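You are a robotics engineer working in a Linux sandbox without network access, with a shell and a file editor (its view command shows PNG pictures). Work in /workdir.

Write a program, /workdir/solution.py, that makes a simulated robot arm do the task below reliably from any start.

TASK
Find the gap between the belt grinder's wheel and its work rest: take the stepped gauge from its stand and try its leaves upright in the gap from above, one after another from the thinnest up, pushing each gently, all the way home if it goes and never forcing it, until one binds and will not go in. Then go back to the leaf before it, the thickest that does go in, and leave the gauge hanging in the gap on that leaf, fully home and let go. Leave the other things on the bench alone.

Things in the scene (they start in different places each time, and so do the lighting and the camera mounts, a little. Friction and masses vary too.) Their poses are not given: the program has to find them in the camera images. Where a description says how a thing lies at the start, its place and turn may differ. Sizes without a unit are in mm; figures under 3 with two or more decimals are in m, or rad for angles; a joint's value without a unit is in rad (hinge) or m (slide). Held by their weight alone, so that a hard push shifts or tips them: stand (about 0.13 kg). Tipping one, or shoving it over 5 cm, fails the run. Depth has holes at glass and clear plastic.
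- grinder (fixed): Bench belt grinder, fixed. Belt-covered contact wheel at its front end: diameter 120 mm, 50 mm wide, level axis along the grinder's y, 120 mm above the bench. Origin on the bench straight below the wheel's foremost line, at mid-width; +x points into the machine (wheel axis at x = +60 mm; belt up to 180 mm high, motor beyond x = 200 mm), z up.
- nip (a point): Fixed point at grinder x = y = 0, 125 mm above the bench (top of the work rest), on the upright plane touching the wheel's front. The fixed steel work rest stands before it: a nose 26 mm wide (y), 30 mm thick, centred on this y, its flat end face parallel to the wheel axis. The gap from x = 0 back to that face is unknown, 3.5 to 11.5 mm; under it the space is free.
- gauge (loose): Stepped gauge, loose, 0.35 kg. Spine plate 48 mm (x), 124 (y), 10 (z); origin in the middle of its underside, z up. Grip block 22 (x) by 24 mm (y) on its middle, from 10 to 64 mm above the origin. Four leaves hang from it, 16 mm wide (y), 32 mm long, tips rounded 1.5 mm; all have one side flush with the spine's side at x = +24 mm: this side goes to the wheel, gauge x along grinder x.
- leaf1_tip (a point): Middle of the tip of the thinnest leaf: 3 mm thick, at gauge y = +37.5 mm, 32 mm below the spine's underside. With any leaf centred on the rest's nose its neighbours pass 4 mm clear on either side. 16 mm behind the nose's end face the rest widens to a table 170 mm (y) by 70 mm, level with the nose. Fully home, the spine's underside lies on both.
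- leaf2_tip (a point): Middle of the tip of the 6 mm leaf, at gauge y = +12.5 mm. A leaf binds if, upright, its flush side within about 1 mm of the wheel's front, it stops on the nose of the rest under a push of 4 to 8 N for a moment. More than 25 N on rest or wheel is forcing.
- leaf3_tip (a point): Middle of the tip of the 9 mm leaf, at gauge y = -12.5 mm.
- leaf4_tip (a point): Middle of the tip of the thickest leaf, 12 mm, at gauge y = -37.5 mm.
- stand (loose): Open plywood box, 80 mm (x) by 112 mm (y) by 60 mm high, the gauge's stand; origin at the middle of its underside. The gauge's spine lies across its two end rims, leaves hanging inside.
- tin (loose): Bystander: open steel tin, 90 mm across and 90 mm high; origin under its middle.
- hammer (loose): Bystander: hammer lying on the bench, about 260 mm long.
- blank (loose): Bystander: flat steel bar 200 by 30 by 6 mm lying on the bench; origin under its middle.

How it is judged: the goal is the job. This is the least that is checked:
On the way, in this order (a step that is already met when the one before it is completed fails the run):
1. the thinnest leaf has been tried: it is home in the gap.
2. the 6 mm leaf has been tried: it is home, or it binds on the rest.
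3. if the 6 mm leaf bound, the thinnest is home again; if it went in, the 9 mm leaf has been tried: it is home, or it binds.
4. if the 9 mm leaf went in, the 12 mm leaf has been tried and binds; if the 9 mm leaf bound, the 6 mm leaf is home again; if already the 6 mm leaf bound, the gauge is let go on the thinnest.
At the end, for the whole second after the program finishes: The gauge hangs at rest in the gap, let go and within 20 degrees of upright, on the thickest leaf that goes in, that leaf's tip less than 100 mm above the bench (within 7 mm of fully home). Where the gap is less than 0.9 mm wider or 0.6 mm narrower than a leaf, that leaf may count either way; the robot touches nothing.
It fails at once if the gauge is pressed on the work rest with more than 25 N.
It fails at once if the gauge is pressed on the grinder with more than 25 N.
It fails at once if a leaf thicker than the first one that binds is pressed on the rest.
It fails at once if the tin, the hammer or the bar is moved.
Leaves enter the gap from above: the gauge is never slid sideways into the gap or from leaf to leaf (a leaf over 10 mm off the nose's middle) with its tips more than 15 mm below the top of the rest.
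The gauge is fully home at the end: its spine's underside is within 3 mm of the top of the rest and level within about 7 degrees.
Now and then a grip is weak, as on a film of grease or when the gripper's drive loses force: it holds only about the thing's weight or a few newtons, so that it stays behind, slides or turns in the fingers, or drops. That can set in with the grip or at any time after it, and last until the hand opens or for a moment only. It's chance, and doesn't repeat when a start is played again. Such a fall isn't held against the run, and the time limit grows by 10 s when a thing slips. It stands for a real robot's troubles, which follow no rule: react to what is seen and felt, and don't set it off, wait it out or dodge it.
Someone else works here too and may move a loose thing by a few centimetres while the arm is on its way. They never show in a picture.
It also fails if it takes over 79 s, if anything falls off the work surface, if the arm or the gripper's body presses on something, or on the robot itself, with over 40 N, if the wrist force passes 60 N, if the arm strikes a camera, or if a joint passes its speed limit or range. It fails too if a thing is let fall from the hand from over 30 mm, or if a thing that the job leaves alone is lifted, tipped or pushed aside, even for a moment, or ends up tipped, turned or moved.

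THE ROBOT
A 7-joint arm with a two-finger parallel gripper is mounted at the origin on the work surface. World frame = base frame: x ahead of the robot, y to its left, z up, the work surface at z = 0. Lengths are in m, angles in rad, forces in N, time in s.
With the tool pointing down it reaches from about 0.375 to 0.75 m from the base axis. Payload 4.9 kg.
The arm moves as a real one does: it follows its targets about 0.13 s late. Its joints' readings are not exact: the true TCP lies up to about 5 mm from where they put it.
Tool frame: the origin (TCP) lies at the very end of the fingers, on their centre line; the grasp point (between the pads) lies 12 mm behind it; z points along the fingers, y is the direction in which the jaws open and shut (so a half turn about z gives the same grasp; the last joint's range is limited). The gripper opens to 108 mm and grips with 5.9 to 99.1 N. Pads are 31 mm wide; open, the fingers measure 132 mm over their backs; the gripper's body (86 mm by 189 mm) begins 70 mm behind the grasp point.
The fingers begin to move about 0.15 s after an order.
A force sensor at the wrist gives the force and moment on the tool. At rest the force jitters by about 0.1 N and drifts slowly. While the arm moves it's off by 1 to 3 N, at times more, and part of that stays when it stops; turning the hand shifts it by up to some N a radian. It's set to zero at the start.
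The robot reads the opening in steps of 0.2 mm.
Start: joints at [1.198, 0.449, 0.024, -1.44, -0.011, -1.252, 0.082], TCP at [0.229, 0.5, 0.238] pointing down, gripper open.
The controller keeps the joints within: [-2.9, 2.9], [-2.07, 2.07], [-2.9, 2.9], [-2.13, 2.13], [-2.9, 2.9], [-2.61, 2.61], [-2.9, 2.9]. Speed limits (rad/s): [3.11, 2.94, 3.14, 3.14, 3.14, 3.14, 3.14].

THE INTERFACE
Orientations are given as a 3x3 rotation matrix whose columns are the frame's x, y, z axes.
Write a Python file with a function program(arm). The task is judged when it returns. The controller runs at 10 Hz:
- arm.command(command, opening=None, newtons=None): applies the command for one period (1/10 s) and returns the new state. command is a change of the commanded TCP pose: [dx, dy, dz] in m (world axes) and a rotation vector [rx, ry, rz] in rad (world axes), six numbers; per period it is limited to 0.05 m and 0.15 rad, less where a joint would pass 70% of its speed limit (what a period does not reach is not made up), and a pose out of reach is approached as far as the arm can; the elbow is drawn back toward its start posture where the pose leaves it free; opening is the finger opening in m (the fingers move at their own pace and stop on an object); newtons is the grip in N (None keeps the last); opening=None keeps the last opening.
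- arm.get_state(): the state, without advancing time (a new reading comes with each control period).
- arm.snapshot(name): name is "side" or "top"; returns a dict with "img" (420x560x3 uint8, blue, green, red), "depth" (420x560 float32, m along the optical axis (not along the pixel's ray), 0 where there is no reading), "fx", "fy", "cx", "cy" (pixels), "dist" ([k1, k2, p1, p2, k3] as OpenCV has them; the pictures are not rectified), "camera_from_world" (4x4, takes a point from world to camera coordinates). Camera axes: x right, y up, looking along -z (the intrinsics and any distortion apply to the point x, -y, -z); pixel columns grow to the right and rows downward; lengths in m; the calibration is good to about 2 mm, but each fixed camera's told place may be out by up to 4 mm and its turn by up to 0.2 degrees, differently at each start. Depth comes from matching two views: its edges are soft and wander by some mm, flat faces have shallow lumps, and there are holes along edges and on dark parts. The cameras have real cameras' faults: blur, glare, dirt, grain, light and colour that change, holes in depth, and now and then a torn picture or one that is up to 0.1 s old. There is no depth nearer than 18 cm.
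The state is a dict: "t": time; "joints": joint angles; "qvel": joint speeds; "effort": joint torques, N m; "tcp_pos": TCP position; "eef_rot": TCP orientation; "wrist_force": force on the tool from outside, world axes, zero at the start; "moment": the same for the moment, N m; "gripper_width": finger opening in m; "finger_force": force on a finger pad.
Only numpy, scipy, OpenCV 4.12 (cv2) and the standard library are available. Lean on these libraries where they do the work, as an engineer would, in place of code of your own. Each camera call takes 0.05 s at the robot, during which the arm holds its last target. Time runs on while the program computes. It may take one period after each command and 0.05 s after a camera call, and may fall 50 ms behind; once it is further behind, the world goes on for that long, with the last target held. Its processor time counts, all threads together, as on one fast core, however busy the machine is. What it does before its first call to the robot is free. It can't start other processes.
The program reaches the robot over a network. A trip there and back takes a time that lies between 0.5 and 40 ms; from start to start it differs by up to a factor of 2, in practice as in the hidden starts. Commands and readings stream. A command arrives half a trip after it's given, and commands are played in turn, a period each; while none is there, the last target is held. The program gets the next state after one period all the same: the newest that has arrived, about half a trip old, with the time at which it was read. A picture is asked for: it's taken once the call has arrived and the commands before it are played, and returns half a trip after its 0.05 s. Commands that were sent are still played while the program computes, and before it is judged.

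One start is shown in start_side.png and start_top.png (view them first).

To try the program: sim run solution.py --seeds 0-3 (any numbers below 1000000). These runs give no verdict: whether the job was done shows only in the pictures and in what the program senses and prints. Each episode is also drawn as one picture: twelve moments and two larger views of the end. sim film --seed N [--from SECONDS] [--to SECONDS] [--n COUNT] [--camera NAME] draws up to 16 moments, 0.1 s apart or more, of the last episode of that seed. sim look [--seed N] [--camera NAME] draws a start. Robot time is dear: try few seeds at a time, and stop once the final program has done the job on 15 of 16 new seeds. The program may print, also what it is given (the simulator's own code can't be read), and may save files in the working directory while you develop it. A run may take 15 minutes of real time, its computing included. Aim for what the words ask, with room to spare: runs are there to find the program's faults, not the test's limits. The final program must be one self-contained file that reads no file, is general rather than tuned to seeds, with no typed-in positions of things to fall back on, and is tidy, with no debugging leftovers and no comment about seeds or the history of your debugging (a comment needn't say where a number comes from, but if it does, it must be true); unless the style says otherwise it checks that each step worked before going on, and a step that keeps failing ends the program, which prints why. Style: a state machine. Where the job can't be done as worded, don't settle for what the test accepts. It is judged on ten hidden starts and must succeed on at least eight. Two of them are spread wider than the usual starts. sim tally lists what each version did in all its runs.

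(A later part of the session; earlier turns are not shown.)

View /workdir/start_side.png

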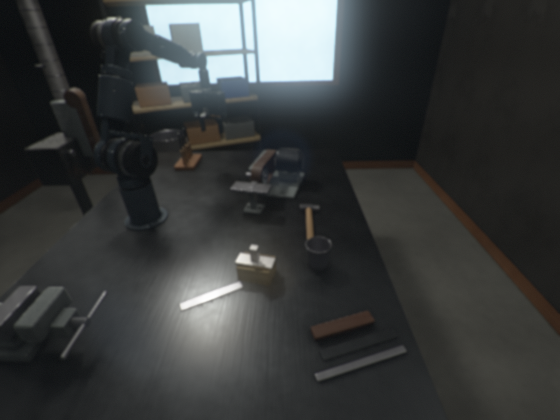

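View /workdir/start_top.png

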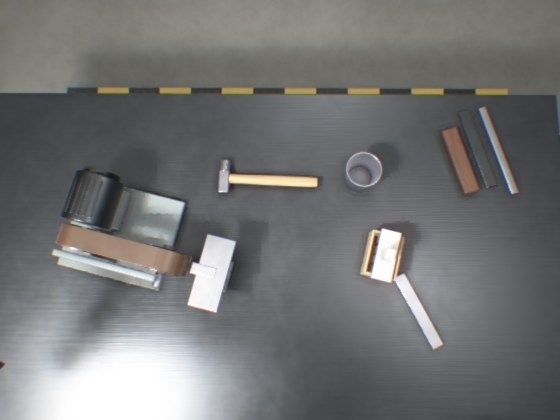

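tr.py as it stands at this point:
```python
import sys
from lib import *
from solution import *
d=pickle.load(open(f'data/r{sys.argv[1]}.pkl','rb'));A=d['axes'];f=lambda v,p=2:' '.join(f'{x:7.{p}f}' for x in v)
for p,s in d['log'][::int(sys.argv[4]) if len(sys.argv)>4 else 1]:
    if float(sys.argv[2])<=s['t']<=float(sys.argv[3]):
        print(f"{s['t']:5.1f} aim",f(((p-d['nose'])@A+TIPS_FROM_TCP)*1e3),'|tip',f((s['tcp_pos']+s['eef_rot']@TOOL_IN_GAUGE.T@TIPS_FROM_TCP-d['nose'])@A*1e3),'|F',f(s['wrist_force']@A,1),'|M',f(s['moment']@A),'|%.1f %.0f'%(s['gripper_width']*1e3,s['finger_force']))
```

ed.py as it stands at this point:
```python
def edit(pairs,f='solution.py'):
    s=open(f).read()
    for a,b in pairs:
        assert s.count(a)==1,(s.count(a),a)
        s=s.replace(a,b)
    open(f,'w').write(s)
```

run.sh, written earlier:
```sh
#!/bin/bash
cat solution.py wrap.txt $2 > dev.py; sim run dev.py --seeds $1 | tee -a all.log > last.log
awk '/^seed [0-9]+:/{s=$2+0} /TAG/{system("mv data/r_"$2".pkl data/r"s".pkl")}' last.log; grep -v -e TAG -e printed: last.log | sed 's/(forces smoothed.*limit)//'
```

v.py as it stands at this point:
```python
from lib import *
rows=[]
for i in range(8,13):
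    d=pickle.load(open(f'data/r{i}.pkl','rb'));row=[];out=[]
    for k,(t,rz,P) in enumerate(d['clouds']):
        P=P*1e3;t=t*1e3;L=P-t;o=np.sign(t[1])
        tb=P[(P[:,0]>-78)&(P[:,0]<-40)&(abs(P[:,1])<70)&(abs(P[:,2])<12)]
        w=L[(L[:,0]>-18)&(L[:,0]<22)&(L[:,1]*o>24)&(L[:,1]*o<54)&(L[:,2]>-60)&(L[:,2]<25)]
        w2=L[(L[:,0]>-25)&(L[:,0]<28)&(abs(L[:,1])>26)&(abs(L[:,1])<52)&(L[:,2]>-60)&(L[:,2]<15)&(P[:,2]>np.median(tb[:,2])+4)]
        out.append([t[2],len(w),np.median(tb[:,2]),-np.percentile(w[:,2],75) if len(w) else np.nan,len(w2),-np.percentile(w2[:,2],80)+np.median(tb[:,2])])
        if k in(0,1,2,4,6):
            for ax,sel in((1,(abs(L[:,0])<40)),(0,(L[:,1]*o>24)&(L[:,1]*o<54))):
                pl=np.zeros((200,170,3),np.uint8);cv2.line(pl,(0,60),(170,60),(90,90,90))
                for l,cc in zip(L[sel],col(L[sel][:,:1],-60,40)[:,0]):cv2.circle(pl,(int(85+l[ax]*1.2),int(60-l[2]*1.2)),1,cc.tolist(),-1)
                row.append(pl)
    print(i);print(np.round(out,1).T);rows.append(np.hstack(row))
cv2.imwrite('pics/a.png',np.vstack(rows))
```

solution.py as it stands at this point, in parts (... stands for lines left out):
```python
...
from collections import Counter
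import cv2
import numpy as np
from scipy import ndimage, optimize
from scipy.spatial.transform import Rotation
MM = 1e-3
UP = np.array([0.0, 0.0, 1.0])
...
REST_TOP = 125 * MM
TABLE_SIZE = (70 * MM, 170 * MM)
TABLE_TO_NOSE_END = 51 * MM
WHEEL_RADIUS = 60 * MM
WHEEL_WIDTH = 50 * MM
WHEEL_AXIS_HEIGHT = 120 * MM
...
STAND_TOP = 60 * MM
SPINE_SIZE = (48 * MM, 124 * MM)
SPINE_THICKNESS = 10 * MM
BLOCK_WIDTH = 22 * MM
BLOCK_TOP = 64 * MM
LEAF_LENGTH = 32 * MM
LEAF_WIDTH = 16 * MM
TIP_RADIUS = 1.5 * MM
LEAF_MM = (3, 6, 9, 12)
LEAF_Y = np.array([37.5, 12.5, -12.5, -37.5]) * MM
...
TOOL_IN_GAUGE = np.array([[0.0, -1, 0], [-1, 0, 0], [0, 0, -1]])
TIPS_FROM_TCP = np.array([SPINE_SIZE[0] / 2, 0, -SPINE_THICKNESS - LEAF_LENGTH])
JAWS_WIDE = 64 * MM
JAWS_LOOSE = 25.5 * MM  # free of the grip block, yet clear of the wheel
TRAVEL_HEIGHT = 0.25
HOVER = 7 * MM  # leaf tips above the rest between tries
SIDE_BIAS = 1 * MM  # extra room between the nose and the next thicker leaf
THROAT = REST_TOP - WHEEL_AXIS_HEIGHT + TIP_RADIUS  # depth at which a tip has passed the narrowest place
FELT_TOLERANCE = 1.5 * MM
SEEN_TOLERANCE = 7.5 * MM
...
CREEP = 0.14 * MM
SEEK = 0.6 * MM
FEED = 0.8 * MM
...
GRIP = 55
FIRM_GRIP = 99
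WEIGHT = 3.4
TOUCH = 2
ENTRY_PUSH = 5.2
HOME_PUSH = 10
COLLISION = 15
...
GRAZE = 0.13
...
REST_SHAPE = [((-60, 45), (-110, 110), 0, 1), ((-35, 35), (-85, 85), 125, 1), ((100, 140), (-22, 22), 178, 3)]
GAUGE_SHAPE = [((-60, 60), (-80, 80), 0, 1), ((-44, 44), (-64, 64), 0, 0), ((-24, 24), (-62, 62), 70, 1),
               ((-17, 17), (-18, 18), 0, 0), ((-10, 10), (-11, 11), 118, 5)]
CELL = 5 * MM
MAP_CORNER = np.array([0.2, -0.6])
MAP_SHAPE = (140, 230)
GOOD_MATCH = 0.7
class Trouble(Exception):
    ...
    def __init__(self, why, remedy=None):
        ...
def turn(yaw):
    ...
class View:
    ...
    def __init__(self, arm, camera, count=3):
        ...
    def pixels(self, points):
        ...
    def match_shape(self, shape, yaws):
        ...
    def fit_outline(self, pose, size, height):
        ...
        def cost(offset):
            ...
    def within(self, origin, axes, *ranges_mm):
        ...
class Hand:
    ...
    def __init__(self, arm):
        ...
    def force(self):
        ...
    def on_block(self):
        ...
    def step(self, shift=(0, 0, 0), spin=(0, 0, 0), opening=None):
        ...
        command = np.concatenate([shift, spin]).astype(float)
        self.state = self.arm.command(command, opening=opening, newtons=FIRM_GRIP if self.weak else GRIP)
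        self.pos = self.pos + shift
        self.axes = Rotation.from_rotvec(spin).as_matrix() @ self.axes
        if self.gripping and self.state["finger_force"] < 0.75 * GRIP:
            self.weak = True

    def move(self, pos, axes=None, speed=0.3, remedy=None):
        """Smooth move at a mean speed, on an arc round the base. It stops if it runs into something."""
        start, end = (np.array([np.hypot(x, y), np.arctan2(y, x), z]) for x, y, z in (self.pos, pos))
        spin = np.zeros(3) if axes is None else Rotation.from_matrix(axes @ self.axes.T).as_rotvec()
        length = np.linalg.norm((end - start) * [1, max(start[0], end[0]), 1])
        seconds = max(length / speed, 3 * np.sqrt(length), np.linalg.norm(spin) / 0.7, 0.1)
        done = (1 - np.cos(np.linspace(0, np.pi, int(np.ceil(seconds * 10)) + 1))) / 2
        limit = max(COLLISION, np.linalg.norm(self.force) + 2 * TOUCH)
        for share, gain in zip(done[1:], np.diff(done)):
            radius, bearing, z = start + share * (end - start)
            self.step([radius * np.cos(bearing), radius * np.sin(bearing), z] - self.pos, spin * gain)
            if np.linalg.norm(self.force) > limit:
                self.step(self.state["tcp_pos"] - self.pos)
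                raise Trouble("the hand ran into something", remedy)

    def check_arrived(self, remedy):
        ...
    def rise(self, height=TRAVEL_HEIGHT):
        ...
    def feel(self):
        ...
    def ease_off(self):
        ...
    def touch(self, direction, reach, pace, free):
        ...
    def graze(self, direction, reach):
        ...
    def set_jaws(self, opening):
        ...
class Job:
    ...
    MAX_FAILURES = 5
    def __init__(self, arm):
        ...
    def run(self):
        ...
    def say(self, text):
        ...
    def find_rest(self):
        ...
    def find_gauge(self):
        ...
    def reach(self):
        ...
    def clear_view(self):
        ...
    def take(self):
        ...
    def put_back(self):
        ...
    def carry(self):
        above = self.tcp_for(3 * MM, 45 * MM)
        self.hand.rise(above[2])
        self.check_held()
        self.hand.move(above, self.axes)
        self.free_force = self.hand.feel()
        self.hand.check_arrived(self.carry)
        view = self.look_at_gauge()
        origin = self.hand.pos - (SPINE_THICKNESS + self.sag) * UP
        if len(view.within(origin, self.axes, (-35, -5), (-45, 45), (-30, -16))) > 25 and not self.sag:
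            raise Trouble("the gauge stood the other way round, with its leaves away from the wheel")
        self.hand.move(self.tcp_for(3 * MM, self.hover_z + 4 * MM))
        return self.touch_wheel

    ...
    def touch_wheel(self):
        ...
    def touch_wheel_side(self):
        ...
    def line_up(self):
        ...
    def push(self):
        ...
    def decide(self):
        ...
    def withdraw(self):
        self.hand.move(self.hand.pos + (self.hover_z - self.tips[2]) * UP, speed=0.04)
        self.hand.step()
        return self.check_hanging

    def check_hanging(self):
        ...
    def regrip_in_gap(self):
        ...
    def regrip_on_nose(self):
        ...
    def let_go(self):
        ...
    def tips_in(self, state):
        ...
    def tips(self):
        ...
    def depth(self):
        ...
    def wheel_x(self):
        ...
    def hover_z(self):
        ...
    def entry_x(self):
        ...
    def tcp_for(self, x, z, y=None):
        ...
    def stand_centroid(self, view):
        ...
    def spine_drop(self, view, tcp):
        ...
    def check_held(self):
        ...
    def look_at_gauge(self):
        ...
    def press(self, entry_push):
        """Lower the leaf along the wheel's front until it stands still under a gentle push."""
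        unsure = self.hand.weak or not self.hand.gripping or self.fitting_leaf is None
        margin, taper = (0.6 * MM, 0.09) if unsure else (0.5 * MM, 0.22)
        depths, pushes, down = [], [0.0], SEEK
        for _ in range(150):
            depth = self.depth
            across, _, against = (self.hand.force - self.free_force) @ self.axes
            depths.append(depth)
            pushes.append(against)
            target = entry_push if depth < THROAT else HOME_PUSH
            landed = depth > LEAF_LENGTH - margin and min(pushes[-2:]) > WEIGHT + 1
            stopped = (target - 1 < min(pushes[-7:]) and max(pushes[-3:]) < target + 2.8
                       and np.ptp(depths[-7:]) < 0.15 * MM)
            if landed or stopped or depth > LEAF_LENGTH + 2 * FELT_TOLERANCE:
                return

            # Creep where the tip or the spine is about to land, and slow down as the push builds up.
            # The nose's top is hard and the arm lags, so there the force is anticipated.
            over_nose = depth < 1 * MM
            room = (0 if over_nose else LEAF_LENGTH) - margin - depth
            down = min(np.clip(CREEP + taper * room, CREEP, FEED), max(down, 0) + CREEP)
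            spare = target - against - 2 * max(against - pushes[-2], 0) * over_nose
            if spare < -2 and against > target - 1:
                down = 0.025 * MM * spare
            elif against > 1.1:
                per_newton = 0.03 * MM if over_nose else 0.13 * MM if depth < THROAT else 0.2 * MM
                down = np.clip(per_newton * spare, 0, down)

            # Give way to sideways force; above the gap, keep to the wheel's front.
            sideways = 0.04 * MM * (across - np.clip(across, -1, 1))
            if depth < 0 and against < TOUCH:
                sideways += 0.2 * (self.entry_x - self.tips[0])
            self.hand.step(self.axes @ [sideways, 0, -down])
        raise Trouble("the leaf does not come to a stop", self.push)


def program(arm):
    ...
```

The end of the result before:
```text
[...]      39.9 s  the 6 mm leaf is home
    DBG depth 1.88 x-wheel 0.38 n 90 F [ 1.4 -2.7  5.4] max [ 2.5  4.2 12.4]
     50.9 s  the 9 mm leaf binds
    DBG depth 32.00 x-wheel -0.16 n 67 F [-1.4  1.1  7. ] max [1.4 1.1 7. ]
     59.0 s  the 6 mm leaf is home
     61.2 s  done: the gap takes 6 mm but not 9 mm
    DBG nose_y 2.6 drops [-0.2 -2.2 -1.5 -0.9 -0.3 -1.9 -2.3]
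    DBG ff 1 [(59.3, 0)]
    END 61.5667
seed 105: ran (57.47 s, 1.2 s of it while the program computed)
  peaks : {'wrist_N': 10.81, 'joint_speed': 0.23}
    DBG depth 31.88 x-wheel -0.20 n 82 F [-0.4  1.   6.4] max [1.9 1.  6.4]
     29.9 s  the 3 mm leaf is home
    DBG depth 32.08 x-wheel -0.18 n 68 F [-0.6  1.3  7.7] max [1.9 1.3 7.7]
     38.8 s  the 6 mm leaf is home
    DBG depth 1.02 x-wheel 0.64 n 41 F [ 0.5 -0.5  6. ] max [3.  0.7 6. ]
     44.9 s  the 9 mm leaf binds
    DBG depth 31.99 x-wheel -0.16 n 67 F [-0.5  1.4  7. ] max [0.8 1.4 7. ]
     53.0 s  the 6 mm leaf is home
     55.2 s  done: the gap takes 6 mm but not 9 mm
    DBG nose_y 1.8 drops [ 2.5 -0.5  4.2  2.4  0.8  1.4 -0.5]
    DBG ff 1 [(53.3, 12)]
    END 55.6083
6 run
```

```bash
cd /workdir; python3 tr.py 101 43 50.4 5| tr -s ' ';python3 tr.py 101 50.4 52 | tr -s ' '; echo; python3 tr.py 104 43.2 47.5 | tr -s ' '; echo; python3 tr.py 103 31.5 33.5 | tr -s ' '; python3 tr.py 103 15 20.5 | tr -s ' ' | cut -d'|' -f1,4,5
```

```text
 43.0 aim 12.79 14.49 1.60 |tip 12.98 14.36 2.80 |F 0.2 -0.4 -3.9 |M 0.01 0.03 0.01 |21.9 57
 43.5 aim 12.78 14.49 0.79 |tip 12.98 14.31 1.52 |F 0.1 -0.2 -4.4 |M 0.00 0.03 0.01 |21.9 57
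 44.0 aim 12.78 14.49 0.09 |tip 12.96 14.33 0.79 |F 0.3 0.0 -4.4 |M 0.00 0.02 -0.00 |21.9 57
 44.5 aim 12.78 14.49 -2.67 |tip 13.06 14.31 -0.98 |F 0.5 0.1 -3.7 |M -0.02 -0.11 0.02 |21.9 57
 45.0 aim 12.78 14.49 -5.43 |tip 12.98 14.23 -4.06 |F 0.8 -0.2 -2.2 |M 0.00 -0.21 0.15 |21.9 57
 45.5 aim 12.79 14.49 -8.18 |tip 12.97 14.24 -6.43 |F 1.2 -0.3 -0.6 |M -0.01 -0.23 0.23 |21.9 57
 46.0 aim 12.79 14.49 -12.18 |tip 12.94 14.28 -10.34 |F 0.8 0.7 0.5 |M -0.03 -0.23 0.30 |21.9 57
 46.5 aim 12.79 14.49 -16.18 |tip 12.89 14.27 -14.35 |F 0.3 0.2 1.8 |M -0.04 -0.23 0.34 |21.9 57
 47.0 aim 12.79 14.49 -19.63 |tip 12.86 14.28 -18.03 |F -0.2 0.2 3.1 |M -0.02 -0.17 0.38 |21.9 57
 47.5 aim 12.79 14.49 -22.32 |tip 12.83 14.28 -21.01 |F -0.6 -0.4 3.5 |M -0.04 -0.10 0.42 |21.9 56
 48.0 aim 12.79 14.49 -24.50 |tip 12.81 14.31 -23.36 |F -1.2 0.1 4.3 |M -0.05 -0.00 0.43 |21.9 56
 48.5 aim 12.67 14.49 -25.70 |tip 12.81 14.32 -24.85 |F -1.8 0.1 4.8 |M -0.06 0.08 0.41 |21.9 56
 49.0 aim 12.50 14.49 -26.76 |tip 12.81 14.33 -26.00 |F -1.4 -0.1 4.8 |M -0.05 -0.01 0.43 |21.9 56
 49.5 aim 12.41 14.49 -27.92 |tip 12.76 14.35 -27.06 |F -0.8 -0.2 4.3 |M -0.04 -0.22 0.41 |21.9 56
 50.0 aim 12.41 14.49 -29.32 |tip 12.76 14.36 -28.41 |F -0.1 -0.3 4.4 |M -0.00 -0.45 0.43 |21.9 56
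 50.4 aim 12.41 14.49 -30.34 |tip 12.75 14.35 -29.50 |F 0.2 0.0 4.3 |M -0.01 -0.64 0.44 |21.9 56
 50.5 aim 12.41 14.49 -30.52 |tip 12.73 14.34 -29.74 |F 0.9 0.2 4.6 |M 0.01 -0.66 0.44 |21.9 56
 50.6 aim 12.41 14.49 -29.56 |tip 12.74 14.35 -29.95 |F 0.8 0.1 4.4 |M -0.04 -0.68 0.44 |21.9 56
 50.7 aim 12.41 14.49 -26.79 |tip 12.74 14.35 -29.95 |F 0.7 -0.4 3.8 |M -0.13 -0.69 0.44 |21.9 56
 50.8 aim 12.41 14.49 -22.48 |tip 12.80 14.45 -29.80 |F 0.1 -5.7 -13.9 |M -1.37 -0.46 0.40 |21.9 56
 50.9 aim 12.41 14.49 -17.04 |tip 12.81 15.53 -27.64 |F 1.1 -3.8 -14.6 |M -0.83 -0.54 0.40 |21.9 55
 51.0 aim 12.80 15.41 -27.64 |tip 12.87 16.44 -22.66 |F 0.4 0.7 -10.8 |M 0.14 -0.23 0.36 |21.9 55

 43.2 aim 13.01 14.14 1.08 |tip 13.20 13.99 1.86 |F 0.2 -0.1 -3.4 |M 0.01 0.01 -0.01 |21.9 55
 43.3 aim 13.01 14.14 0.94 |tip 13.20 14.00 1.67 |F 0.2 -0.1 -3.6 |M 0.01 0.02 0.00 |21.9 55
 43.4 aim 13.01 14.14 0.80 |tip 13.22 13.97 1.54 |F 0.2 0.0 -3.8 |M 0.01 0.01 -0.01 |21.9 55
 43.5 aim 13.01 14.14 0.66 |tip 13.20 13.99 1.39 |F 0.2 0.1 -3.5 |M 0.02 0.03 -0.01 |21.9 55
 43.6 aim 13.01 14.14 0.52 |tip 13.23 13.97 1.25 |F 0.1 -0.1 -3.5 |M 0.02 -0.01 0.00 |21.9 55
 43.7 aim 13.01 14.14 0.38 |tip 13.29 13.95 1.14 |F 0.5 0.3 -3.2 |M 0.00 -0.06 0.01 |21.9 55
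 43.8 aim 13.01 14.14 0.24 |tip 13.33 13.93 1.02 |F 0.5 0.0 -2.9 |M 0.01 -0.11 0.01 |21.9 55
 43.9 aim 13.01 14.14 0.14 |tip 13.37 13.91 0.90 |F 0.9 0.3 -2.7 |M 0.01 -0.21 0.01 |21.9 55
 44.0 aim 13.01 14.14 0.04 |tip 13.45 13.90 0.79 |F 1.4 0.1 -2.3 |M -0.01 -0.27 0.02 |21.9 55
 44.1 aim 13.03 14.14 -0.04 |tip 13.50 13.90 0.68 |F 1.4 0.1 -2.3 |M -0.01 -0.39 0.02 |21.9 55
 44.2 aim 13.05 14.14 -0.14 |tip 13.51 13.91 0.61 |F 1.8 -0.1 -2.0 |M -0.02 -0.43 0.02 |21.9 55
 44.3 aim 13.09 14.14 -0.38 |tip 13.52 13.89 0.52 |F 1.8 0.0 -1.1 |M 0.01 -0.48 0.05 |21.9 55
 44.4 aim 13.13 14.14 -0.66 |tip 13.53 13.87 0.38 |F 2.1 0.2 -0.6 |M 0.00 -0.56 0.07 |21.9 55
 44.5 aim 13.17 14.14 -0.88 |tip 13.52 13.82 0.22 |F 2.3 0.7 0.9 |M 0.05 -0.57 0.12 |21.9 55
 44.6 aim 13.23 14.14 -0.91 |tip 13.51 13.81 0.05 |F 2.1 0.8 2.4 |M 0.08 -0.59 0.12 |21.9 55
 44.7 aim 13.28 14.14 -0.91 |tip 13.52 13.79 -0.04 |F 2.0 0.8 3.5 |M 0.10 -0.62 0.16 |21.9 55
 44.8 aim 13.33 14.14 -0.85 |tip 13.51 13.81 -0.10 |F 2.0 0.9 4.3 |M 0.09 -0.59 0.16 |21.9 55
 44.9 aim 13.37 14.14 -0.77 |tip 13.52 13.81 -0.11 |F 1.9 0.7 4.8 |M 0.05 -0.58 0.15 |21.9 55
 45.0 aim 13.41 14.14 -0.67 |tip 13.50 13.83 -0.15 |F 1.8 0.5 4.9 |M -0.01 -0.56 0.15 |21.9 55
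 45.1 aim 13.45 14.14 -0.58 |tip 13.52 13.82 -0.14 |F 1.7 0.5 5.1 |M -0.03 -0.53 0.16 |21.9 55
 45.2 aim 13.48 14.14 -0.48 |tip 13.52 13.81 -0.13 |F 1.6 0.2 4.9 |M -0.06 -0.49 0.14 |21.9 55
 45.3 aim 13.51 14.14 -0.38 |tip 13.55 13.84 -0.14 |F 1.4 0.0 4.7 |M -0.08 -0.45 0.15 |21.9 55
 45.4 aim 13.53 14.14 -0.29 |tip 13.52 13.87 -0.13 |F 1.3 -0.6 4.2 |M -0.28 -0.44 0.13 |21.9 55
 45.5 aim 13.55 14.14 -0.22 |tip 13.55 13.88 -0.11 |F 1.2 -1.4 2.1 |M -0.43 -0.39 0.12 |21.9 55
 45.6 aim 13.56 14.14 -0.22 |tip 13.56 13.89 -0.08 |F 1.1 -1.7 0.5 |M -0.55 -0.33 0.12 |21.9 55
 45.7 aim 13.57 14.14 -0.30 |tip 13.59 13.92 -0.08 |F 1.2 -2.0 -0.6 |M -0.65 -0.29 0.10 |21.9 55
 45.8 aim 13.59 14.14 -0.52 |tip 13.59 13.93 -0.07 |F 1.1 -2.3 -1.1 |M -0.70 -0.24 0.11 |21.9 55
 45.9 aim 13.60 14.14 -0.80 |tip 13.59 13.93 -0.07 |F 0.8 -2.3 -0.4 |M -0.72 -0.22 0.11 |21.9 55
 46.0 aim 13.60 14.14 -1.00 |tip 13.58 13.94 -0.08 |F 0.8 -2.2 1.3 |M -0.72 -0.21 0.11 |21.9 55
 46.1 aim 13.60 14.14 -1.00 |tip 13.58 13.95 -0.11 |F 0.5 -2.1 3.0 |M -0.68 -0.17 0.10 |21.9 55
 46.2 aim 13.60 14.14 -1.00 |tip 13.58 13.92 -0.11 |F 0.2 -1.6 3.8 |M -0.54 -0.09 0.11 |21.9 55
 46.3 aim 13.60 14.14 -0.93 |tip 13.58 13.91 -0.13 |F -0.2 -1.2 4.9 |M -0.44 -0.00 0.12 |21.9 55
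 46.4 aim 13.60 14.14 -0.83 |tip 13.57 13.91 -0.14 |F -0.4 -0.8 5.5 |M -0.38 0.07 0.12 |21.9 55
 46.5 aim 13.60 14.14 -0.72 |tip 13.60 13.91 -0.13 |F -0.6 -1.0 5.2 |M -0.42 0.06 0.12 |21.9 55
 46.6 aim 13.60 14.14 -0.62 |tip 13.59 13.91 -0.14 |F -0.5 -1.1 5.1 |M -0.42 0.06 0.11 |21.9 55
 46.7 aim 13.60 14.14 -0.52 |tip 13.58 13.92 -0.15 |F -0.7 -1.2 5.2 |M -0.45 0.12 0.13 |21.9 55
 46.8 aim 13.60 14.14 -0.42 |tip 13.60 13.91 -0.13 |F -0.9 -1.1 5.1 |M -0.48 0.15 0.11 |21.9 55
 46.9 aim 13.60 14.14 -0.32 |tip 13.61 13.94 -0.13 |F -0.9 -1.5 5.1 |M -0.50 0.20 0.11 |21.9 55
 47.0 aim 13.60 14.14 -0.22 |tip 13.60 13.94 -0.13 |F -1.1 -1.3 5.0 |M -0.52 0.22 0.10 |21.9 55
 47.1 aim 13.60 14.14 -0.12 |tip 13.61 13.92 -0.10 |F -1.1 -2.0 3.2 |M -0.67 0.28 0.10 |21.9 55
 47.2 aim 13.60 14.14 -0.07 |tip 13.65 13.97 -0.10 |F -1.1 -2.7 1.0 |M -0.80 0.30 0.09 |21.9 55
 47.3 aim 13.60 14.14 -0.08 |tip 13.66 13.99 -0.06 |F -1.2 -3.1 -0.7 |M -0.90 0.34 0.08 |21.9 55
 47.4 aim 13.59 14.14 -0.23 |tip 13.67 14.00 -0.05 |F -1.2 -3.6 -1.8 |M -1.00 0.37 0.08 |21.9 55

 31.6 aim 0.88 -35.13 -31.73 |tip 1.02 -35.56 -30.41 |F 1.1 0.9 5.3 |M 0.12 -0.28 0.01 |25.4 3
 31.7 aim 0.89 -35.13 -31.87 |tip 1.02 -35.56 -30.43 |F 1.4 1.4 7.0 |M 0.21 -0.31 0.02 |25.4 4
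 31.8 aim 0.89 -35.13 -31.87 |tip 0.99 -35.65 -30.43 |F 1.1 1.3 8.0 |M 0.22 -0.29 0.02 |25.4 4
 31.9 aim 0.89 -35.13 -31.87 |tip 0.99 -35.73 -30.43 |F 1.8 0.5 7.4 |M 0.00 -0.45 -0.00 |25.0 4
 32.0 aim 0.89 -35.13 -31.87 |tip 0.86 -35.96 -30.44 |F 1.2 0.3 7.8 |M 0.03 -0.29 0.02 |21.9 56
 32.1 aim 0.89 -35.13 -31.87 |tip 0.84 -35.95 -30.44 |F 0.5 0.4 7.5 |M 0.00 -0.22 0.00 |21.9 45
 32.2 aim 0.89 -35.13 -30.91 |tip 0.85 -35.98 -30.42 |F 1.1 0.2 7.4 |M -0.02 -0.30 0.01 |22.1 11
 32.3 aim 0.89 -35.13 -28.14 |tip 0.85 -35.95 -30.43 |F 0.9 -0.9 6.8 |M -0.27 -0.24 0.00 |22.1 10
 32.4 aim 0.89 -35.13 -23.83 |tip 0.93 -34.82 -30.07 |F -0.0 0.1 -1.9 |M -0.06 -0.01 0.01 |21.9 10
 32.5 aim 0.89 -35.13 -18.39 |tip 0.96 -34.22 -27.05 |F 0.3 -0.0 -1.3 |M 0.00 0.00 -0.01 |21.9 10
 32.6 aim 0.89 -35.13 -12.37 |tip 1.14 -34.79 -21.55 |F -0.7 0.1 -0.7 |M 0.00 0.10 -0.01 |21.9 10
 32.7 aim 0.89 -35.13 -6.34 |tip 1.20 -35.18 -15.25 |F 0.1 0.7 -1.9 |M -0.00 0.06 0.00 |21.9 10
 32.8 aim 0.89 -35.13 -0.90 |tip 1.23 -35.34 -9.01 |F 0.0 -0.5 -1.7 |M -0.01 -0.01 0.02 |21.9 10
 32.9 aim 0.89 -35.13 3.41 |tip 1.27 -35.42 -3.25 |F 0.2 0.5 -1.9 |M 0.02 -0.01 0.01 |21.9 10
 33.0 aim 0.89 -35.13 6.18 |tip 1.30 -35.44 1.60 |F 0.6 -0.8 -0.8 |M -0.02 -0.00 -0.01 |21.9 10
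 33.1 aim 0.89 -35.13 7.13 |tip 1.33 -35.45 5.09 |F -0.4 0.1 -0.1 |M -0.01 0.01 0.00 |21.9 10
 33.2 aim 0.89 -35.13 7.13 |tip 1.25 -35.43 6.93 |F 0.3 0.4 -0.5 |M -0.03 -0.05 0.01 |21.9 10
 15.1 aim 3.00 -38.50 20.84 |M 0.02 0.03 -0.02 |21.9 43
 15.2 aim 3.00 -38.50 14.95 |M 0.01 0.03 -0.01 |21.9 43
 15.3 aim 3.00 -38.50 12.79 |M 0.00 0.01 -0.01 |21.9 43
 15.4 aim 3.00 -38.50 11.99 |M 0.00 0.03 -0.01 |21.9 43
 15.5 aim 3.00 -38.50 11.19 |M -0.00 0.04 -0.01 |21.9 43
 15.6 aim 3.00 -38.50 10.39 |M 0.03 0.03 -0.02 |21.9 43
 15.7 aim 3.00 -38.50 9.59 |M 0.00 0.03 0.00 |21.9 43
 15.8 aim 3.00 -38.50 8.79 |M -0.01 0.04 -0.00 |21.9 43
 15.9 aim 3.00 -38.50 8.79 |M -0.00 0.13 0.02 |21.9 43
 16.0 aim 3.00 -38.50 8.79 |M -0.01 0.19 0.01 |21.9 43
 16.1 aim 3.60 -38.50 8.79 |M -0.02 0.26 0.02 |21.9 43
 16.2 aim 4.20 -38.50 8.79 |M -0.06 0.54 0.08 |21.9 43
 16.3 aim 1.70 -38.50 8.79 |M -0.12 0.90 0.11 |21.9 43
 16.4 aim 1.70 -38.50 8.79 |M 0.06 0.47 0.05 |21.9 43
 16.5 aim 1.67 -40.48 8.79 |M 0.02 0.11 0.01 |21.9 43
 16.6 aim 1.60 -46.02 8.79 |M 0.07 0.04 -0.00 |21.9 43
 16.7 aim 1.52 -54.04 8.79 |M 0.08 0.04 -0.02 |21.9 43
 16.8 aim 1.48 -62.94 8.79 |M 0.04 0.03 -0.01 |21.9 43
 16.9 aim 1.48 -70.96 8.79 |M 0.01 0.02 -0.02 |21.9 43
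 17.0 aim 1.50 -76.52 8.79 |M -0.02 0.04 -0.01 |21.9 43
 17.1 aim 1.51 -78.50 8.79 |M -0.06 0.02 -0.01 |21.9 43
 17.2 aim 3.26 -78.51 8.79 |M -0.06 0.01 -0.01 |21.9 43
 17.3 aim 6.76 -78.51 8.79 |M -0.01 0.09 0.01 |21.9 43
 17.4 aim 8.51 -78.50 8.79 |M 0.00 0.01 0.00 |21.9 43
 17.5 aim 8.51 -78.50 8.79 |M 0.01 -0.02 -0.00 |21.9 43
 17.6 aim 8.51 -78.50 8.79 |M 0.01 0.00 -0.03 |21.9 43
 17.7 aim 8.51 -77.90 8.79 |M 0.02 0.03 -0.01 |21.9 43
 17.8 aim 8.51 -77.30 8.79 |M -0.00 0.03 -0.01 |21.9 43
 17.9 aim 8.51 -76.70 8.79 |M 0.01 0.00 -0.00 |21.9 43
 18.0 aim 8.51 -76.10 8.79 |M -0.00 0.01 0.00 |21.9 43
 18.1 aim 8.51 -75.50 8.79 |M -0.01 0.02 0.02 |21.9 43
 18.2 aim 8.51 -74.90 8.79 |M 0.00 0.01 0.01 |21.9 43
 18.3 aim 8.51 -74.30 8.79 |M -0.01 0.03 -0.00 |21.9 43
 18.4 aim 8.51 -73.70 8.79 |M -0.01 0.04 -0.00 |21.9 43
 18.5 aim 8.51 -73.10 8.79 |M -0.02 0.02 -0.00 |21.9 43
 18.6 aim 8.51 -72.50 8.79 |M 0.00 0.05 0.00 |21.9 43
 18.7 aim 8.51 -71.90 8.79 |M -0.01 0.04 -0.02 |21.9 43
 18.8 aim 8.51 -71.30 8.79 |M 0.00 0.03 -0.00 |21.9 43
 18.9 aim 8.51 -70.70 8.79 |M 0.00 0.03 0.01 |21.9 43
 19.0 aim 8.51 -70.10 8.79 |M 0.00 0.03 0.01 |21.9 43
 19.1 aim 8.51 -69.50 8.79 |M -0.01 0.03 -0.01 |21.9 43
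 19.2 aim 8.51 -68.90 8.79 |M -0.01 0.00 0.01 |21.9 43
 19.3 aim 8.51 -68.30 8.79 |M -0.01 0.03 0.01 |21.9 43
 19.4 aim 8.51 -67.70 8.79 |M -0.01 0.01 0.00 |21.9 43
 19.5 aim 8.51 -67.10 8.79 |M 0.01 0.01 -0.01 |21.9 43
 19.6 aim 8.51 -66.50 8.79 |M -0.01 0.03 -0.01 |21.9 43
 19.7 aim 8.51 -65.90 8.79 |M -0.17 0.02 -0.02 |21.9 43
 19.8 aim 8.51 -68.40 8.79 |M -0.11 0.01 -0.01 |21.9 43
 19.9 aim 8.51 -68.40 8.79 |M 0.02 0.01 0.00 |21.9 43
 20.0 aim 6.76 -68.41 8.79 |M -0.02 0.03 0.00 |21.9 43
 20.1 aim 3.26 -68.41 8.79 |M -0.01 -0.03 -0.02 |21.9 43
 20.2 aim 1.51 -68.40 8.79 |M 0.01 0.02 -0.02 |21.9 43
 20.4 aim 1.58 -66.17 9.12 |M 0.03 0.04 -0.00 |21.9 43
 20.5 aim 1.79 -60.08 10.04 |M -0.09 -0.02 -0.00 |21.9 43
```

```bash
cd /workdir; python3 - <<'E'
from ed import edit
edit([("speed=0.3, remedy=None):","speed=0.3, limit=COLLISION, remedy=None):"),
("limit = max(COLLISION, np","limit = max(limit, np"),
("        self.hand.move(self.hand.pos + (self.hover_z - self.tips[2]) * UP, speed=0.04)\n",
"        \"\"\"A snug leaf takes as much pull as it took push.\"\"\"\n        above = self.hand.pos + (self.hover_z - self.tips[2]) * UP\n        self.hand.move(above, speed=0.04, limit=COLLISION + HOME_PUSH, remedy=self.withdraw)\n"),
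("min(pushes[-2:]) > WEIGHT + 1","min(pushes[-2:]) > min(sliding + WEIGHT + 1, HOME_PUSH)"),
("            landed = ","            sliding = max(min(pushes[-10:]), 0)\n            landed = "),
("max(pushes[-3:]) < target + 2.8","against < target + 2.8"),
("0) * over_nose","0) * (depth < THROAT)"),
("# The nose's top is hard and the arm lags, so there the force is anticipated.","# The arm lags, so at the gap's mouth, where the force can rise fast, it is anticipated."),
("self.tcp_for(3 * MM, 45","self.tcp_for(APPROACH_X, 45"),("self.tcp_for(3 * MM, self.hover_z","self.tcp_for(APPROACH_X, self.hover_z"),
("HOVER = 7","APPROACH_X = 2.5 * MM  # beyond the nose's end: the leaves come down between the table and the wheel\nHOVER = 7"),
])
E
./run.sh 101 | grep -v -e drawn -e flip -e block; ./run.sh 104 | grep -v -e drawn -e flip -e block
```

```text
seed 101: ran (59.22 s, 1.05 s of it while the program computed)
  peaks : {'wrist_N': 11.26, 'joint_speed': 0.25}
    DBG depth 31.80 x-wheel -0.28 n 82 F [-0.2  0.6  6.7] max [1.7 0.7 6.7]
     31.1 s  the 3 mm leaf is home
    DBG depth 32.06 x-wheel -0.37 n 69 F [-0.   2.1  9.3] max [2.  2.1 9.3]
     40.0 s  the 6 mm leaf is home
    DBG depth 5.16 x-wheel 0.30 n 46 F [-0.1  0.1  5.2] max [2.5 0.5 5.4]
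     46.6 s  the 9 mm leaf binds
    DBG depth 31.86 x-wheel -0.35 n 67 F [-0.4  1.   8.6] max [0.7 1.  8.6]
     54.8 s  the 6 mm leaf is home
     57.0 s  done: the gap takes 6 mm but not 9 mm
    DBG nose_y 3.1 drops [-1.6  1.  -2.4 -2.   0.  -1.2 -0.4]
    DBG ff 1 [(55.1, 15)]
    END 57.3583
1 run
seed 104: ran (58.05 s, 1.3 s of it while the program computed)
  peaks : {'wrist_N': 9.96, 'joint_speed': 0.24}
    DBG depth 31.80 x-wheel -0.13 n 82 F [-1.1  1.1  8.2] max [1.8 1.1 8.2]
     31.1 s  the 3 mm leaf is home
    DBG depth 32.07 x-wheel -0.14 n 69 F [-1.7  2.5  9.6] max [1.9 2.5 9.6]
     40.1 s  the 6 mm leaf is home
    DBG depth 1.72 x-wheel 0.33 n 34 F [ 1.8 -0.6  7.4] max [2.5 0.6 7.4]
     45.5 s  the 9 mm leaf binds
    DBG depth 31.98 x-wheel -0.16 n 67 F [-1.7  1.8  7.6] max [1.7 1.8 7.6]
     53.7 s  the 6 mm leaf is home
     55.9 s  done: the gap takes 6 mm but not 9 mm
    DBG nose_y 2.6 drops [ 0.1  0.2 -3.7 -3.5 -1.6  0.5 -2.3]
    DBG ff 1 [(54.0, 0)]
    END 56.2333
1 run
```

```bash
cd /workdir; sim run solution.py --seeds 200-207 | sed 's/(forces smoothed.*limit)//' | grep -v printed:
```

```text
seed 200: ran (55.97 s, 0.64 s of it while the program computed)
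  peaks : {'wrist_N': 11.31, 'joint_speed': 0.23}
     30.9 s  the 3 mm leaf is home
     39.7 s  the 6 mm leaf is home
     44.1 s  the 9 mm leaf binds
     52.2 s  the 6 mm leaf is home
     54.4 s  done: the gap takes 6 mm but not 9 mm
seed 201: ran (54.58 s, 0.59 s of it while the program computed)
  peaks : {'wrist_N': 9.4, 'joint_speed': 0.23}
     29.5 s  the 3 mm leaf is home
     38.2 s  the 6 mm leaf is home
     42.6 s  the 9 mm leaf binds
     50.8 s  the 6 mm leaf is home
     53.0 s  done: the gap takes 6 mm but not 9 mm
seed 202: ran (58.26 s, 0.66 s of it while the program computed)
  peaks : {'wrist_N': 13.02, 'joint_speed': 0.27}
     30.8 s  the 3 mm leaf is home
     39.6 s  the 6 mm leaf is home
     46.2 s  the 9 mm leaf binds
     54.4 s  the 6 mm leaf is home
     56.6 s  done: the gap takes 6 mm but not 9 mm
seed 203: ran (55.48 s, 0.62 s of it while the program computed)
  peaks : {'wrist_N': 7.64, 'joint_speed': 0.23}
     28.4 s  the 3 mm leaf is home
     37.3 s  the 6 mm leaf is home
     43.5 s  the 9 mm leaf binds
     51.7 s  the 6 mm leaf is home
     53.9 s  done: the gap takes 6 mm but not 9 mm
seed 204: ran (65.85 s, 0.72 s of it while the program computed)
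  peaks : {'wrist_N': 8.91, 'joint_speed': 0.22}
     31.7 s  the 3 mm leaf is home
     40.5 s  the 6 mm leaf is home
     49.3 s  the 9 mm leaf is home
     54.0 s  the 12 mm leaf binds
     62.1 s  the 9 mm leaf is home
     64.3 s  done: the gap takes 9 mm but not 12 mm
seed 205: ran (54.27 s, 0.64 s of it while the program computed)
  peaks : {'wrist_N': 14.25, 'joint_speed': 0.3}
     29.1 s  the 3 mm leaf is home
     37.8 s  the 6 mm leaf is home
     42.4 s  the 9 mm leaf binds
     50.5 s  the 6 mm leaf is home
     52.7 s  done: the gap takes 6 mm but not 9 mm
seed 206: ran (45.87 s, 0.64 s of it while the program computed)
  peaks : {'wrist_N': 13.7, 'joint_speed': 0.23}
     29.5 s  the 3 mm leaf is home
     34.0 s  the 6 mm leaf binds
     42.1 s  the 3 mm leaf is home
     44.3 s  done: the gap takes 3 mm but not 6 mm
seed 207: ran (46.36 s, 0.62 s of it while the program computed)
  peaks : {'wrist_N': 10.82, 'joint_speed': 0.27}
     29.4 s  the 3 mm leaf is home
     34.4 s  the 6 mm leaf binds
     42.6 s  the 3 mm leaf is home
     44.8 s  done: the gap takes 3 mm but not 6 mm
seed 200 drawn, picture: /workdir/pics/film_70_200.png
seed 201 drawn, picture: /workdir/pics/film_70_201.png
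seed 202 drawn, picture: /workdir/pics/film_70_202.png
seed 203 drawn, picture: /workdir/pics/film_70_203.png
seed 204 drawn, picture: /workdir/pics/film_70_204.png
seed 205 drawn, picture: /workdir/pics/film_70_205.png
seed 206 drawn, picture: /workdir/pics/film_70_206.png
seed 207 drawn, picture: /workdir/pics/film_70_207.png
8 run
```

```bash
cd /workdir; sim run solution.py --seeds 208-215 | sed 's/(forces smoothed.*limit)//' | grep -v -e printed: -e drawn; python3 - <<'E'
import cv2,glob,numpy as np
t=[]
for s in range(200,216):
    im=cv2.imread(glob.glob(f'pics/film_*_{s}.png')[-1]);c=cv2.resize(im[800:990,790:990],(400,380),interpolation=cv2.INTER_CUBIC);cv2.putText(c,str(s),(5,20),0,.7,(0,255,255),2);t.append(c)
cv2.imwrite('pics/a.png',np.vstack([np.hstack(t[i:i+4]) for i in range(0,16,4)]))
E
```

View /workdir/pics/a.png

View /workdir/pics/film_70_206.png

```text
seed 208: ran (45.88 s, 0.61 s of it while the program computed)
  peaks : {'wrist_N': 10.73, 'joint_speed': 0.33}
     29.6 s  the 3 mm leaf is home
     34.0 s  the 6 mm leaf binds
     42.1 s  the 3 mm leaf is home
     44.3 s  done: the gap takes 3 mm but not 6 mm
seed 209: ran (66.95 s, 0.61 s of it while the program computed)
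  peaks : {'wrist_N': 12.45, 'joint_speed': 0.34}
     32.7 s  the 3 mm leaf is home
     41.6 s  the 6 mm leaf is home
     50.5 s  the 9 mm leaf is home
     55.0 s  the 12 mm leaf binds
     63.2 s  the 9 mm leaf is home
     65.4 s  done: the gap takes 9 mm but not 12 mm
seed 210: ran (66.23 s, 0.61 s of it while the program computed)
  peaks : {'wrist_N': 7.35, 'joint_speed': 0.23}
     32.0 s  the 3 mm leaf is home
     40.9 s  the 6 mm leaf is home
     49.8 s  the 9 mm leaf is home
     54.3 s  the 12 mm leaf binds
     62.5 s  the 9 mm leaf is home
     64.7 s  done: the gap takes 9 mm but not 12 mm
seed 211: ran (48.4 s, 0.62 s of it while the program computed)
  peaks : {'wrist_N': 13.33, 'joint_speed': 0.23}
     31.2 s  the 3 mm leaf is home
     36.5 s  the 6 mm leaf binds
     44.7 s  the 3 mm leaf is home
     46.9 s  done: the gap takes 3 mm but not 6 mm
seed 212: ran (71.21 s, 0.71 s of it while the program computed)
  peaks : {'wrist_N': 10.5, 'joint_speed': 0.24}
     29.6 s  push: the gauge has slipped or is not fully home
     32.4 s  the 3 mm leaf is home
     46.1 s  the 6 mm leaf is home
     55.0 s  the 9 mm leaf is home
     59.3 s  the 12 mm leaf binds
     67.5 s  the 9 mm leaf is home
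     69.7 s  done: the gap takes 9 mm but not 12 mm
seed 213: ran (56.11 s, 0.62 s of it while the program computed)
  peaks : {'wrist_N': 10.74, 'joint_speed': 0.3}
     30.1 s  the 3 mm leaf is home
     38.8 s  the 6 mm leaf is home
     44.2 s  the 9 mm leaf binds
     52.3 s  the 6 mm leaf is home
     54.5 s  done: the gap takes 6 mm but not 9 mm
seed 214: ran (55.87 s, 0.66 s of it while the program computed)
  peaks : {'wrist_N': 11.36, 'joint_speed': 0.22}
     31.0 s  the 3 mm leaf is home
     39.8 s  the 6 mm leaf is home
     44.0 s  the 9 mm leaf binds
     52.1 s  the 6 mm leaf is home
     54.3 s  done: the gap takes 6 mm but not 9 mm
seed 215: ran (55.19 s, 0.67 s of it while the program computed)
  peaks : {'wrist_N': 7.47, 'joint_speed': 0.23}
     30.2 s  the 3 mm leaf is home
     39.0 s  the 6 mm leaf is home
     43.3 s  the 9 mm leaf binds
     51.4 s  the 6 mm leaf is home
     53.6 s  done: the gap takes 6 mm but not 9 mm
8 run
```

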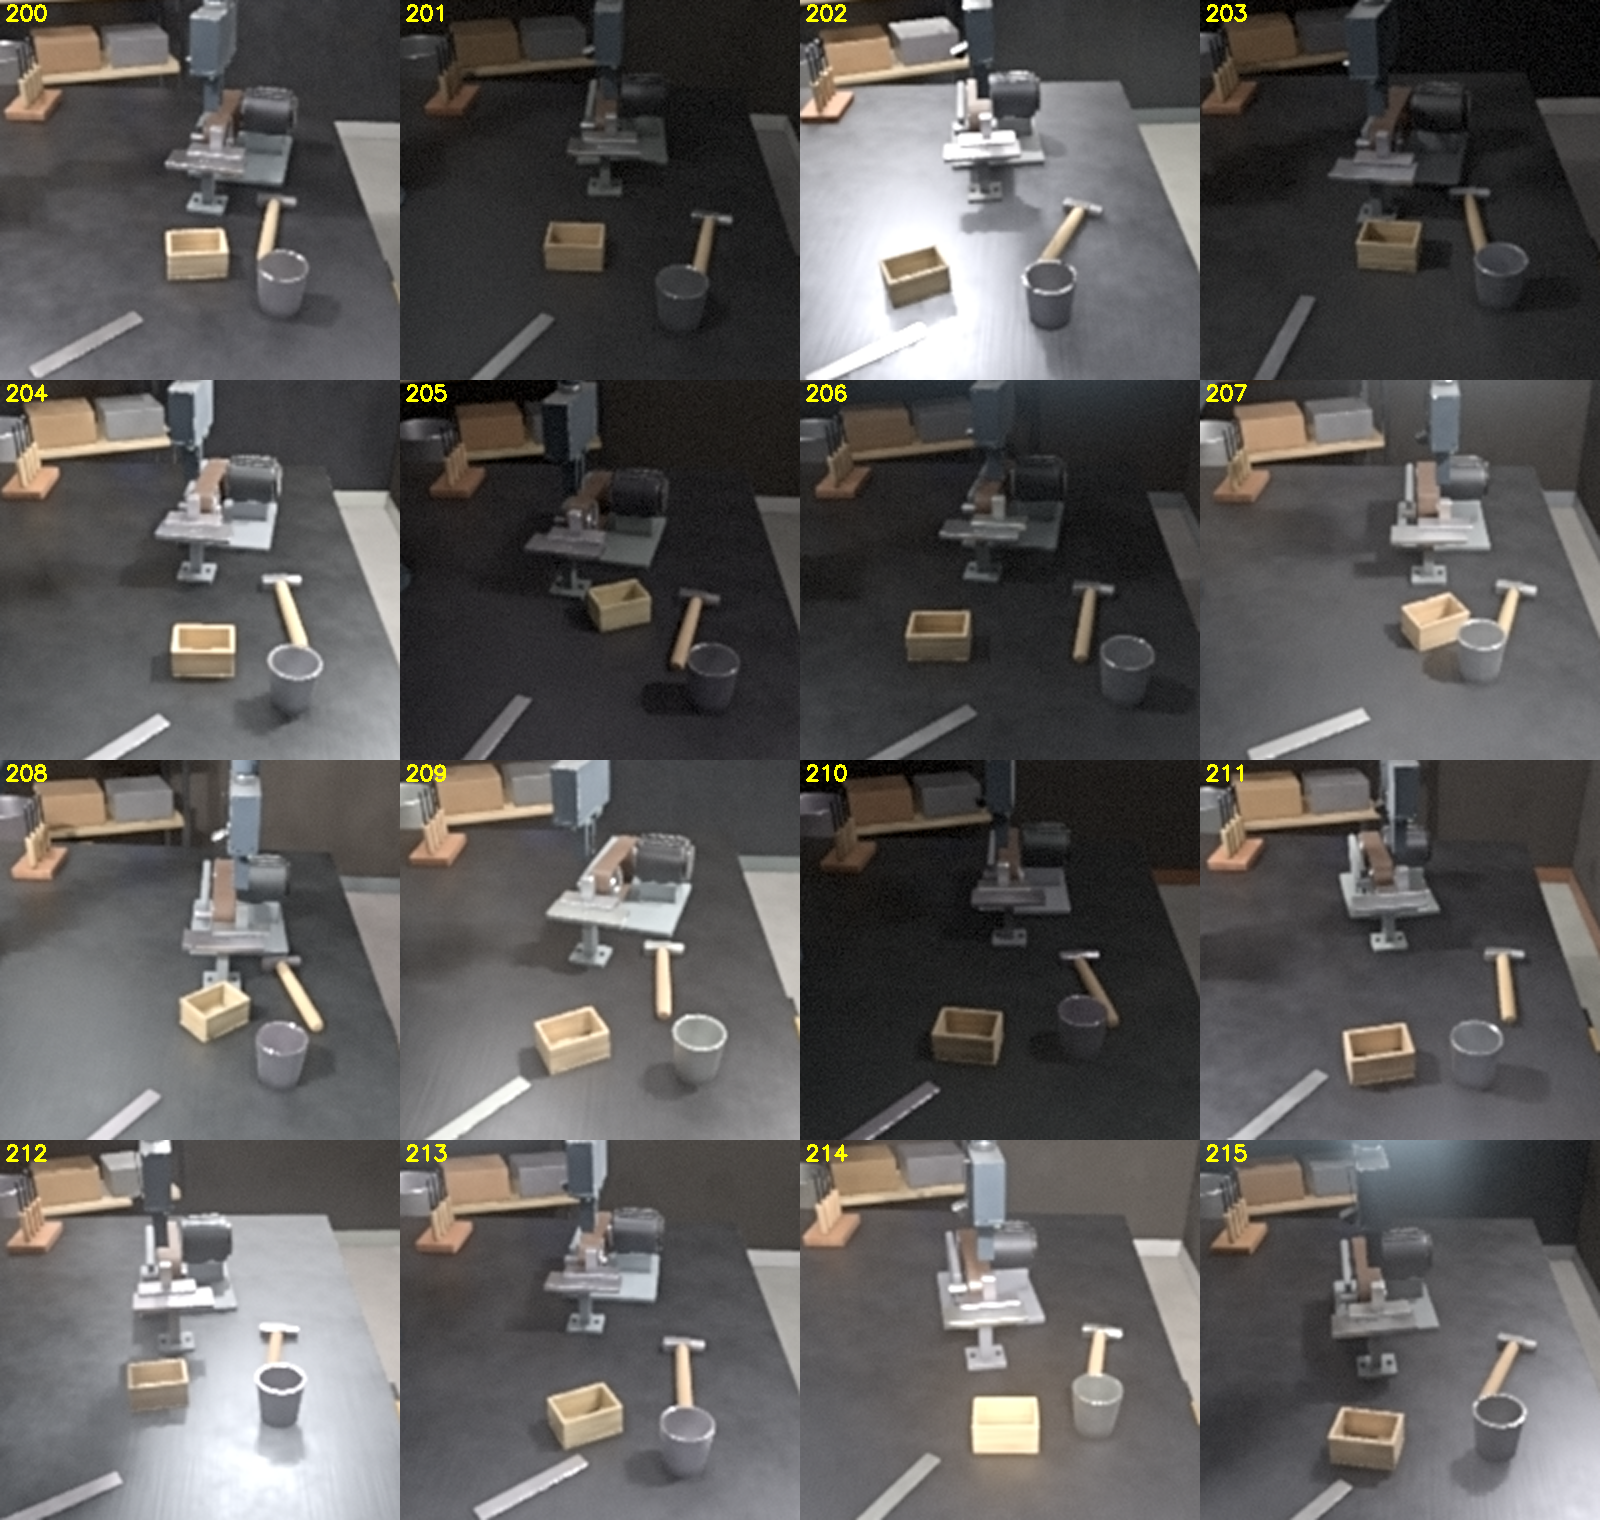

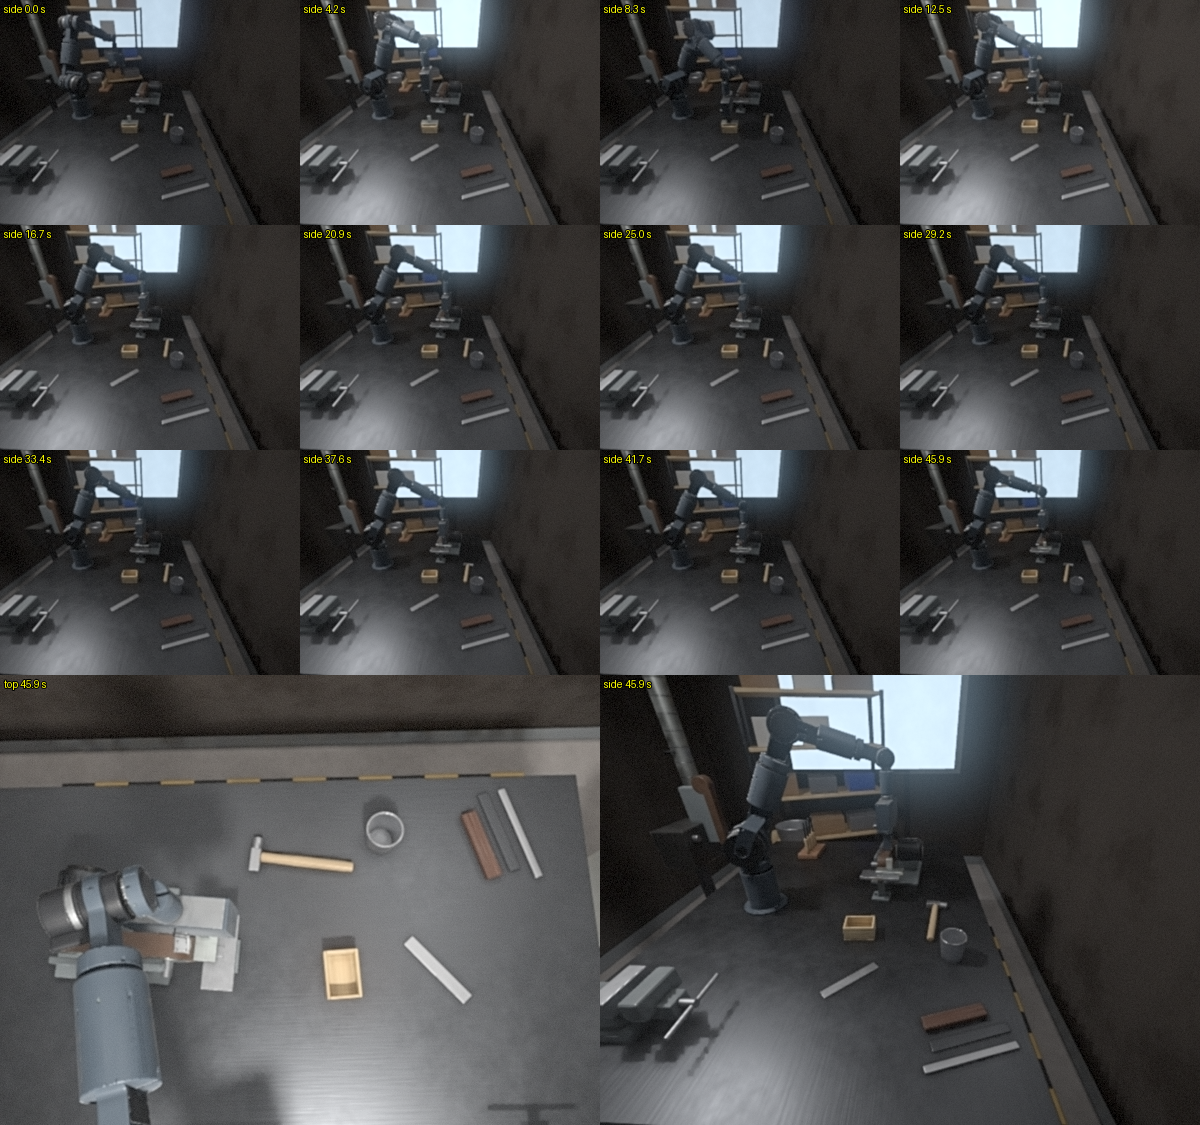

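```bash
cd /workdir; grep -n -i -E "dbg|seed|pickle|open\(" solution.py; wc -l solution.py; sim tally | tail -30
```

```text
626 solution.py
versions 1-11: 45 runs
version 12, dev.py: 1 runs, on seeds 20; peak wrist force 12 N, highest fall 0 mm, largest shift of a thing to be left alone 0 mm
version 13, dev.py: 1 runs, on seeds 21; peak wrist force 13 N, highest fall 2 mm, largest shift of a thing to be left alone 0 mm
version 14, dev.py: 1 runs, on seeds 15; peak wrist force 12 N, highest fall 0 mm, largest shift of a thing to be left alone 0 mm
version 15, dev.py: 1 runs, on seeds 22; peak wrist force 9 N, highest fall 5 mm, largest shift of a thing to be left alone 0 mm
version 16, dev.py: 1 runs, on seeds 22; peak wrist force 8 N, highest fall 4 mm, largest shift of a thing to be left alone 0 mm
version 17, dev.py: 1 runs, on seeds 23; peak wrist force 12 N, highest fall 0 mm, largest shift of a thing to be left alone 0 mm
version 18, dev.py: 1 runs, on seeds 25; peak wrist force 16 N, highest fall 8 mm, largest shift of a thing to be left alone 0 mm
version 19, dev.py: 1 runs, on seeds 24; peak wrist force 8 N, highest fall 0 mm, largest shift of a thing to be left alone 0 mm
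version 20, dev.py: 1 runs, on seeds 25; peak wrist force 16 N, highest fall 12 mm, largest shift of a thing to be left alone 0 mm
version 21, dev.py: 6 runs, on seeds 100-105; peak wrist force 15 N, highest fall 0 mm, largest shift of a thing to be left alone 0 mm
version 22, dev.py: 2 runs, on seeds 101,104; peak wrist force 11 N, highest fall 0 mm, largest shift of a thing to be left alone 0 mm
version 23, solution.py as it stands: 16 runs, on seeds 200-215; peak wrist force 14 N, highest fall 0 mm, largest shift of a thing to be left alone 0 mm
```

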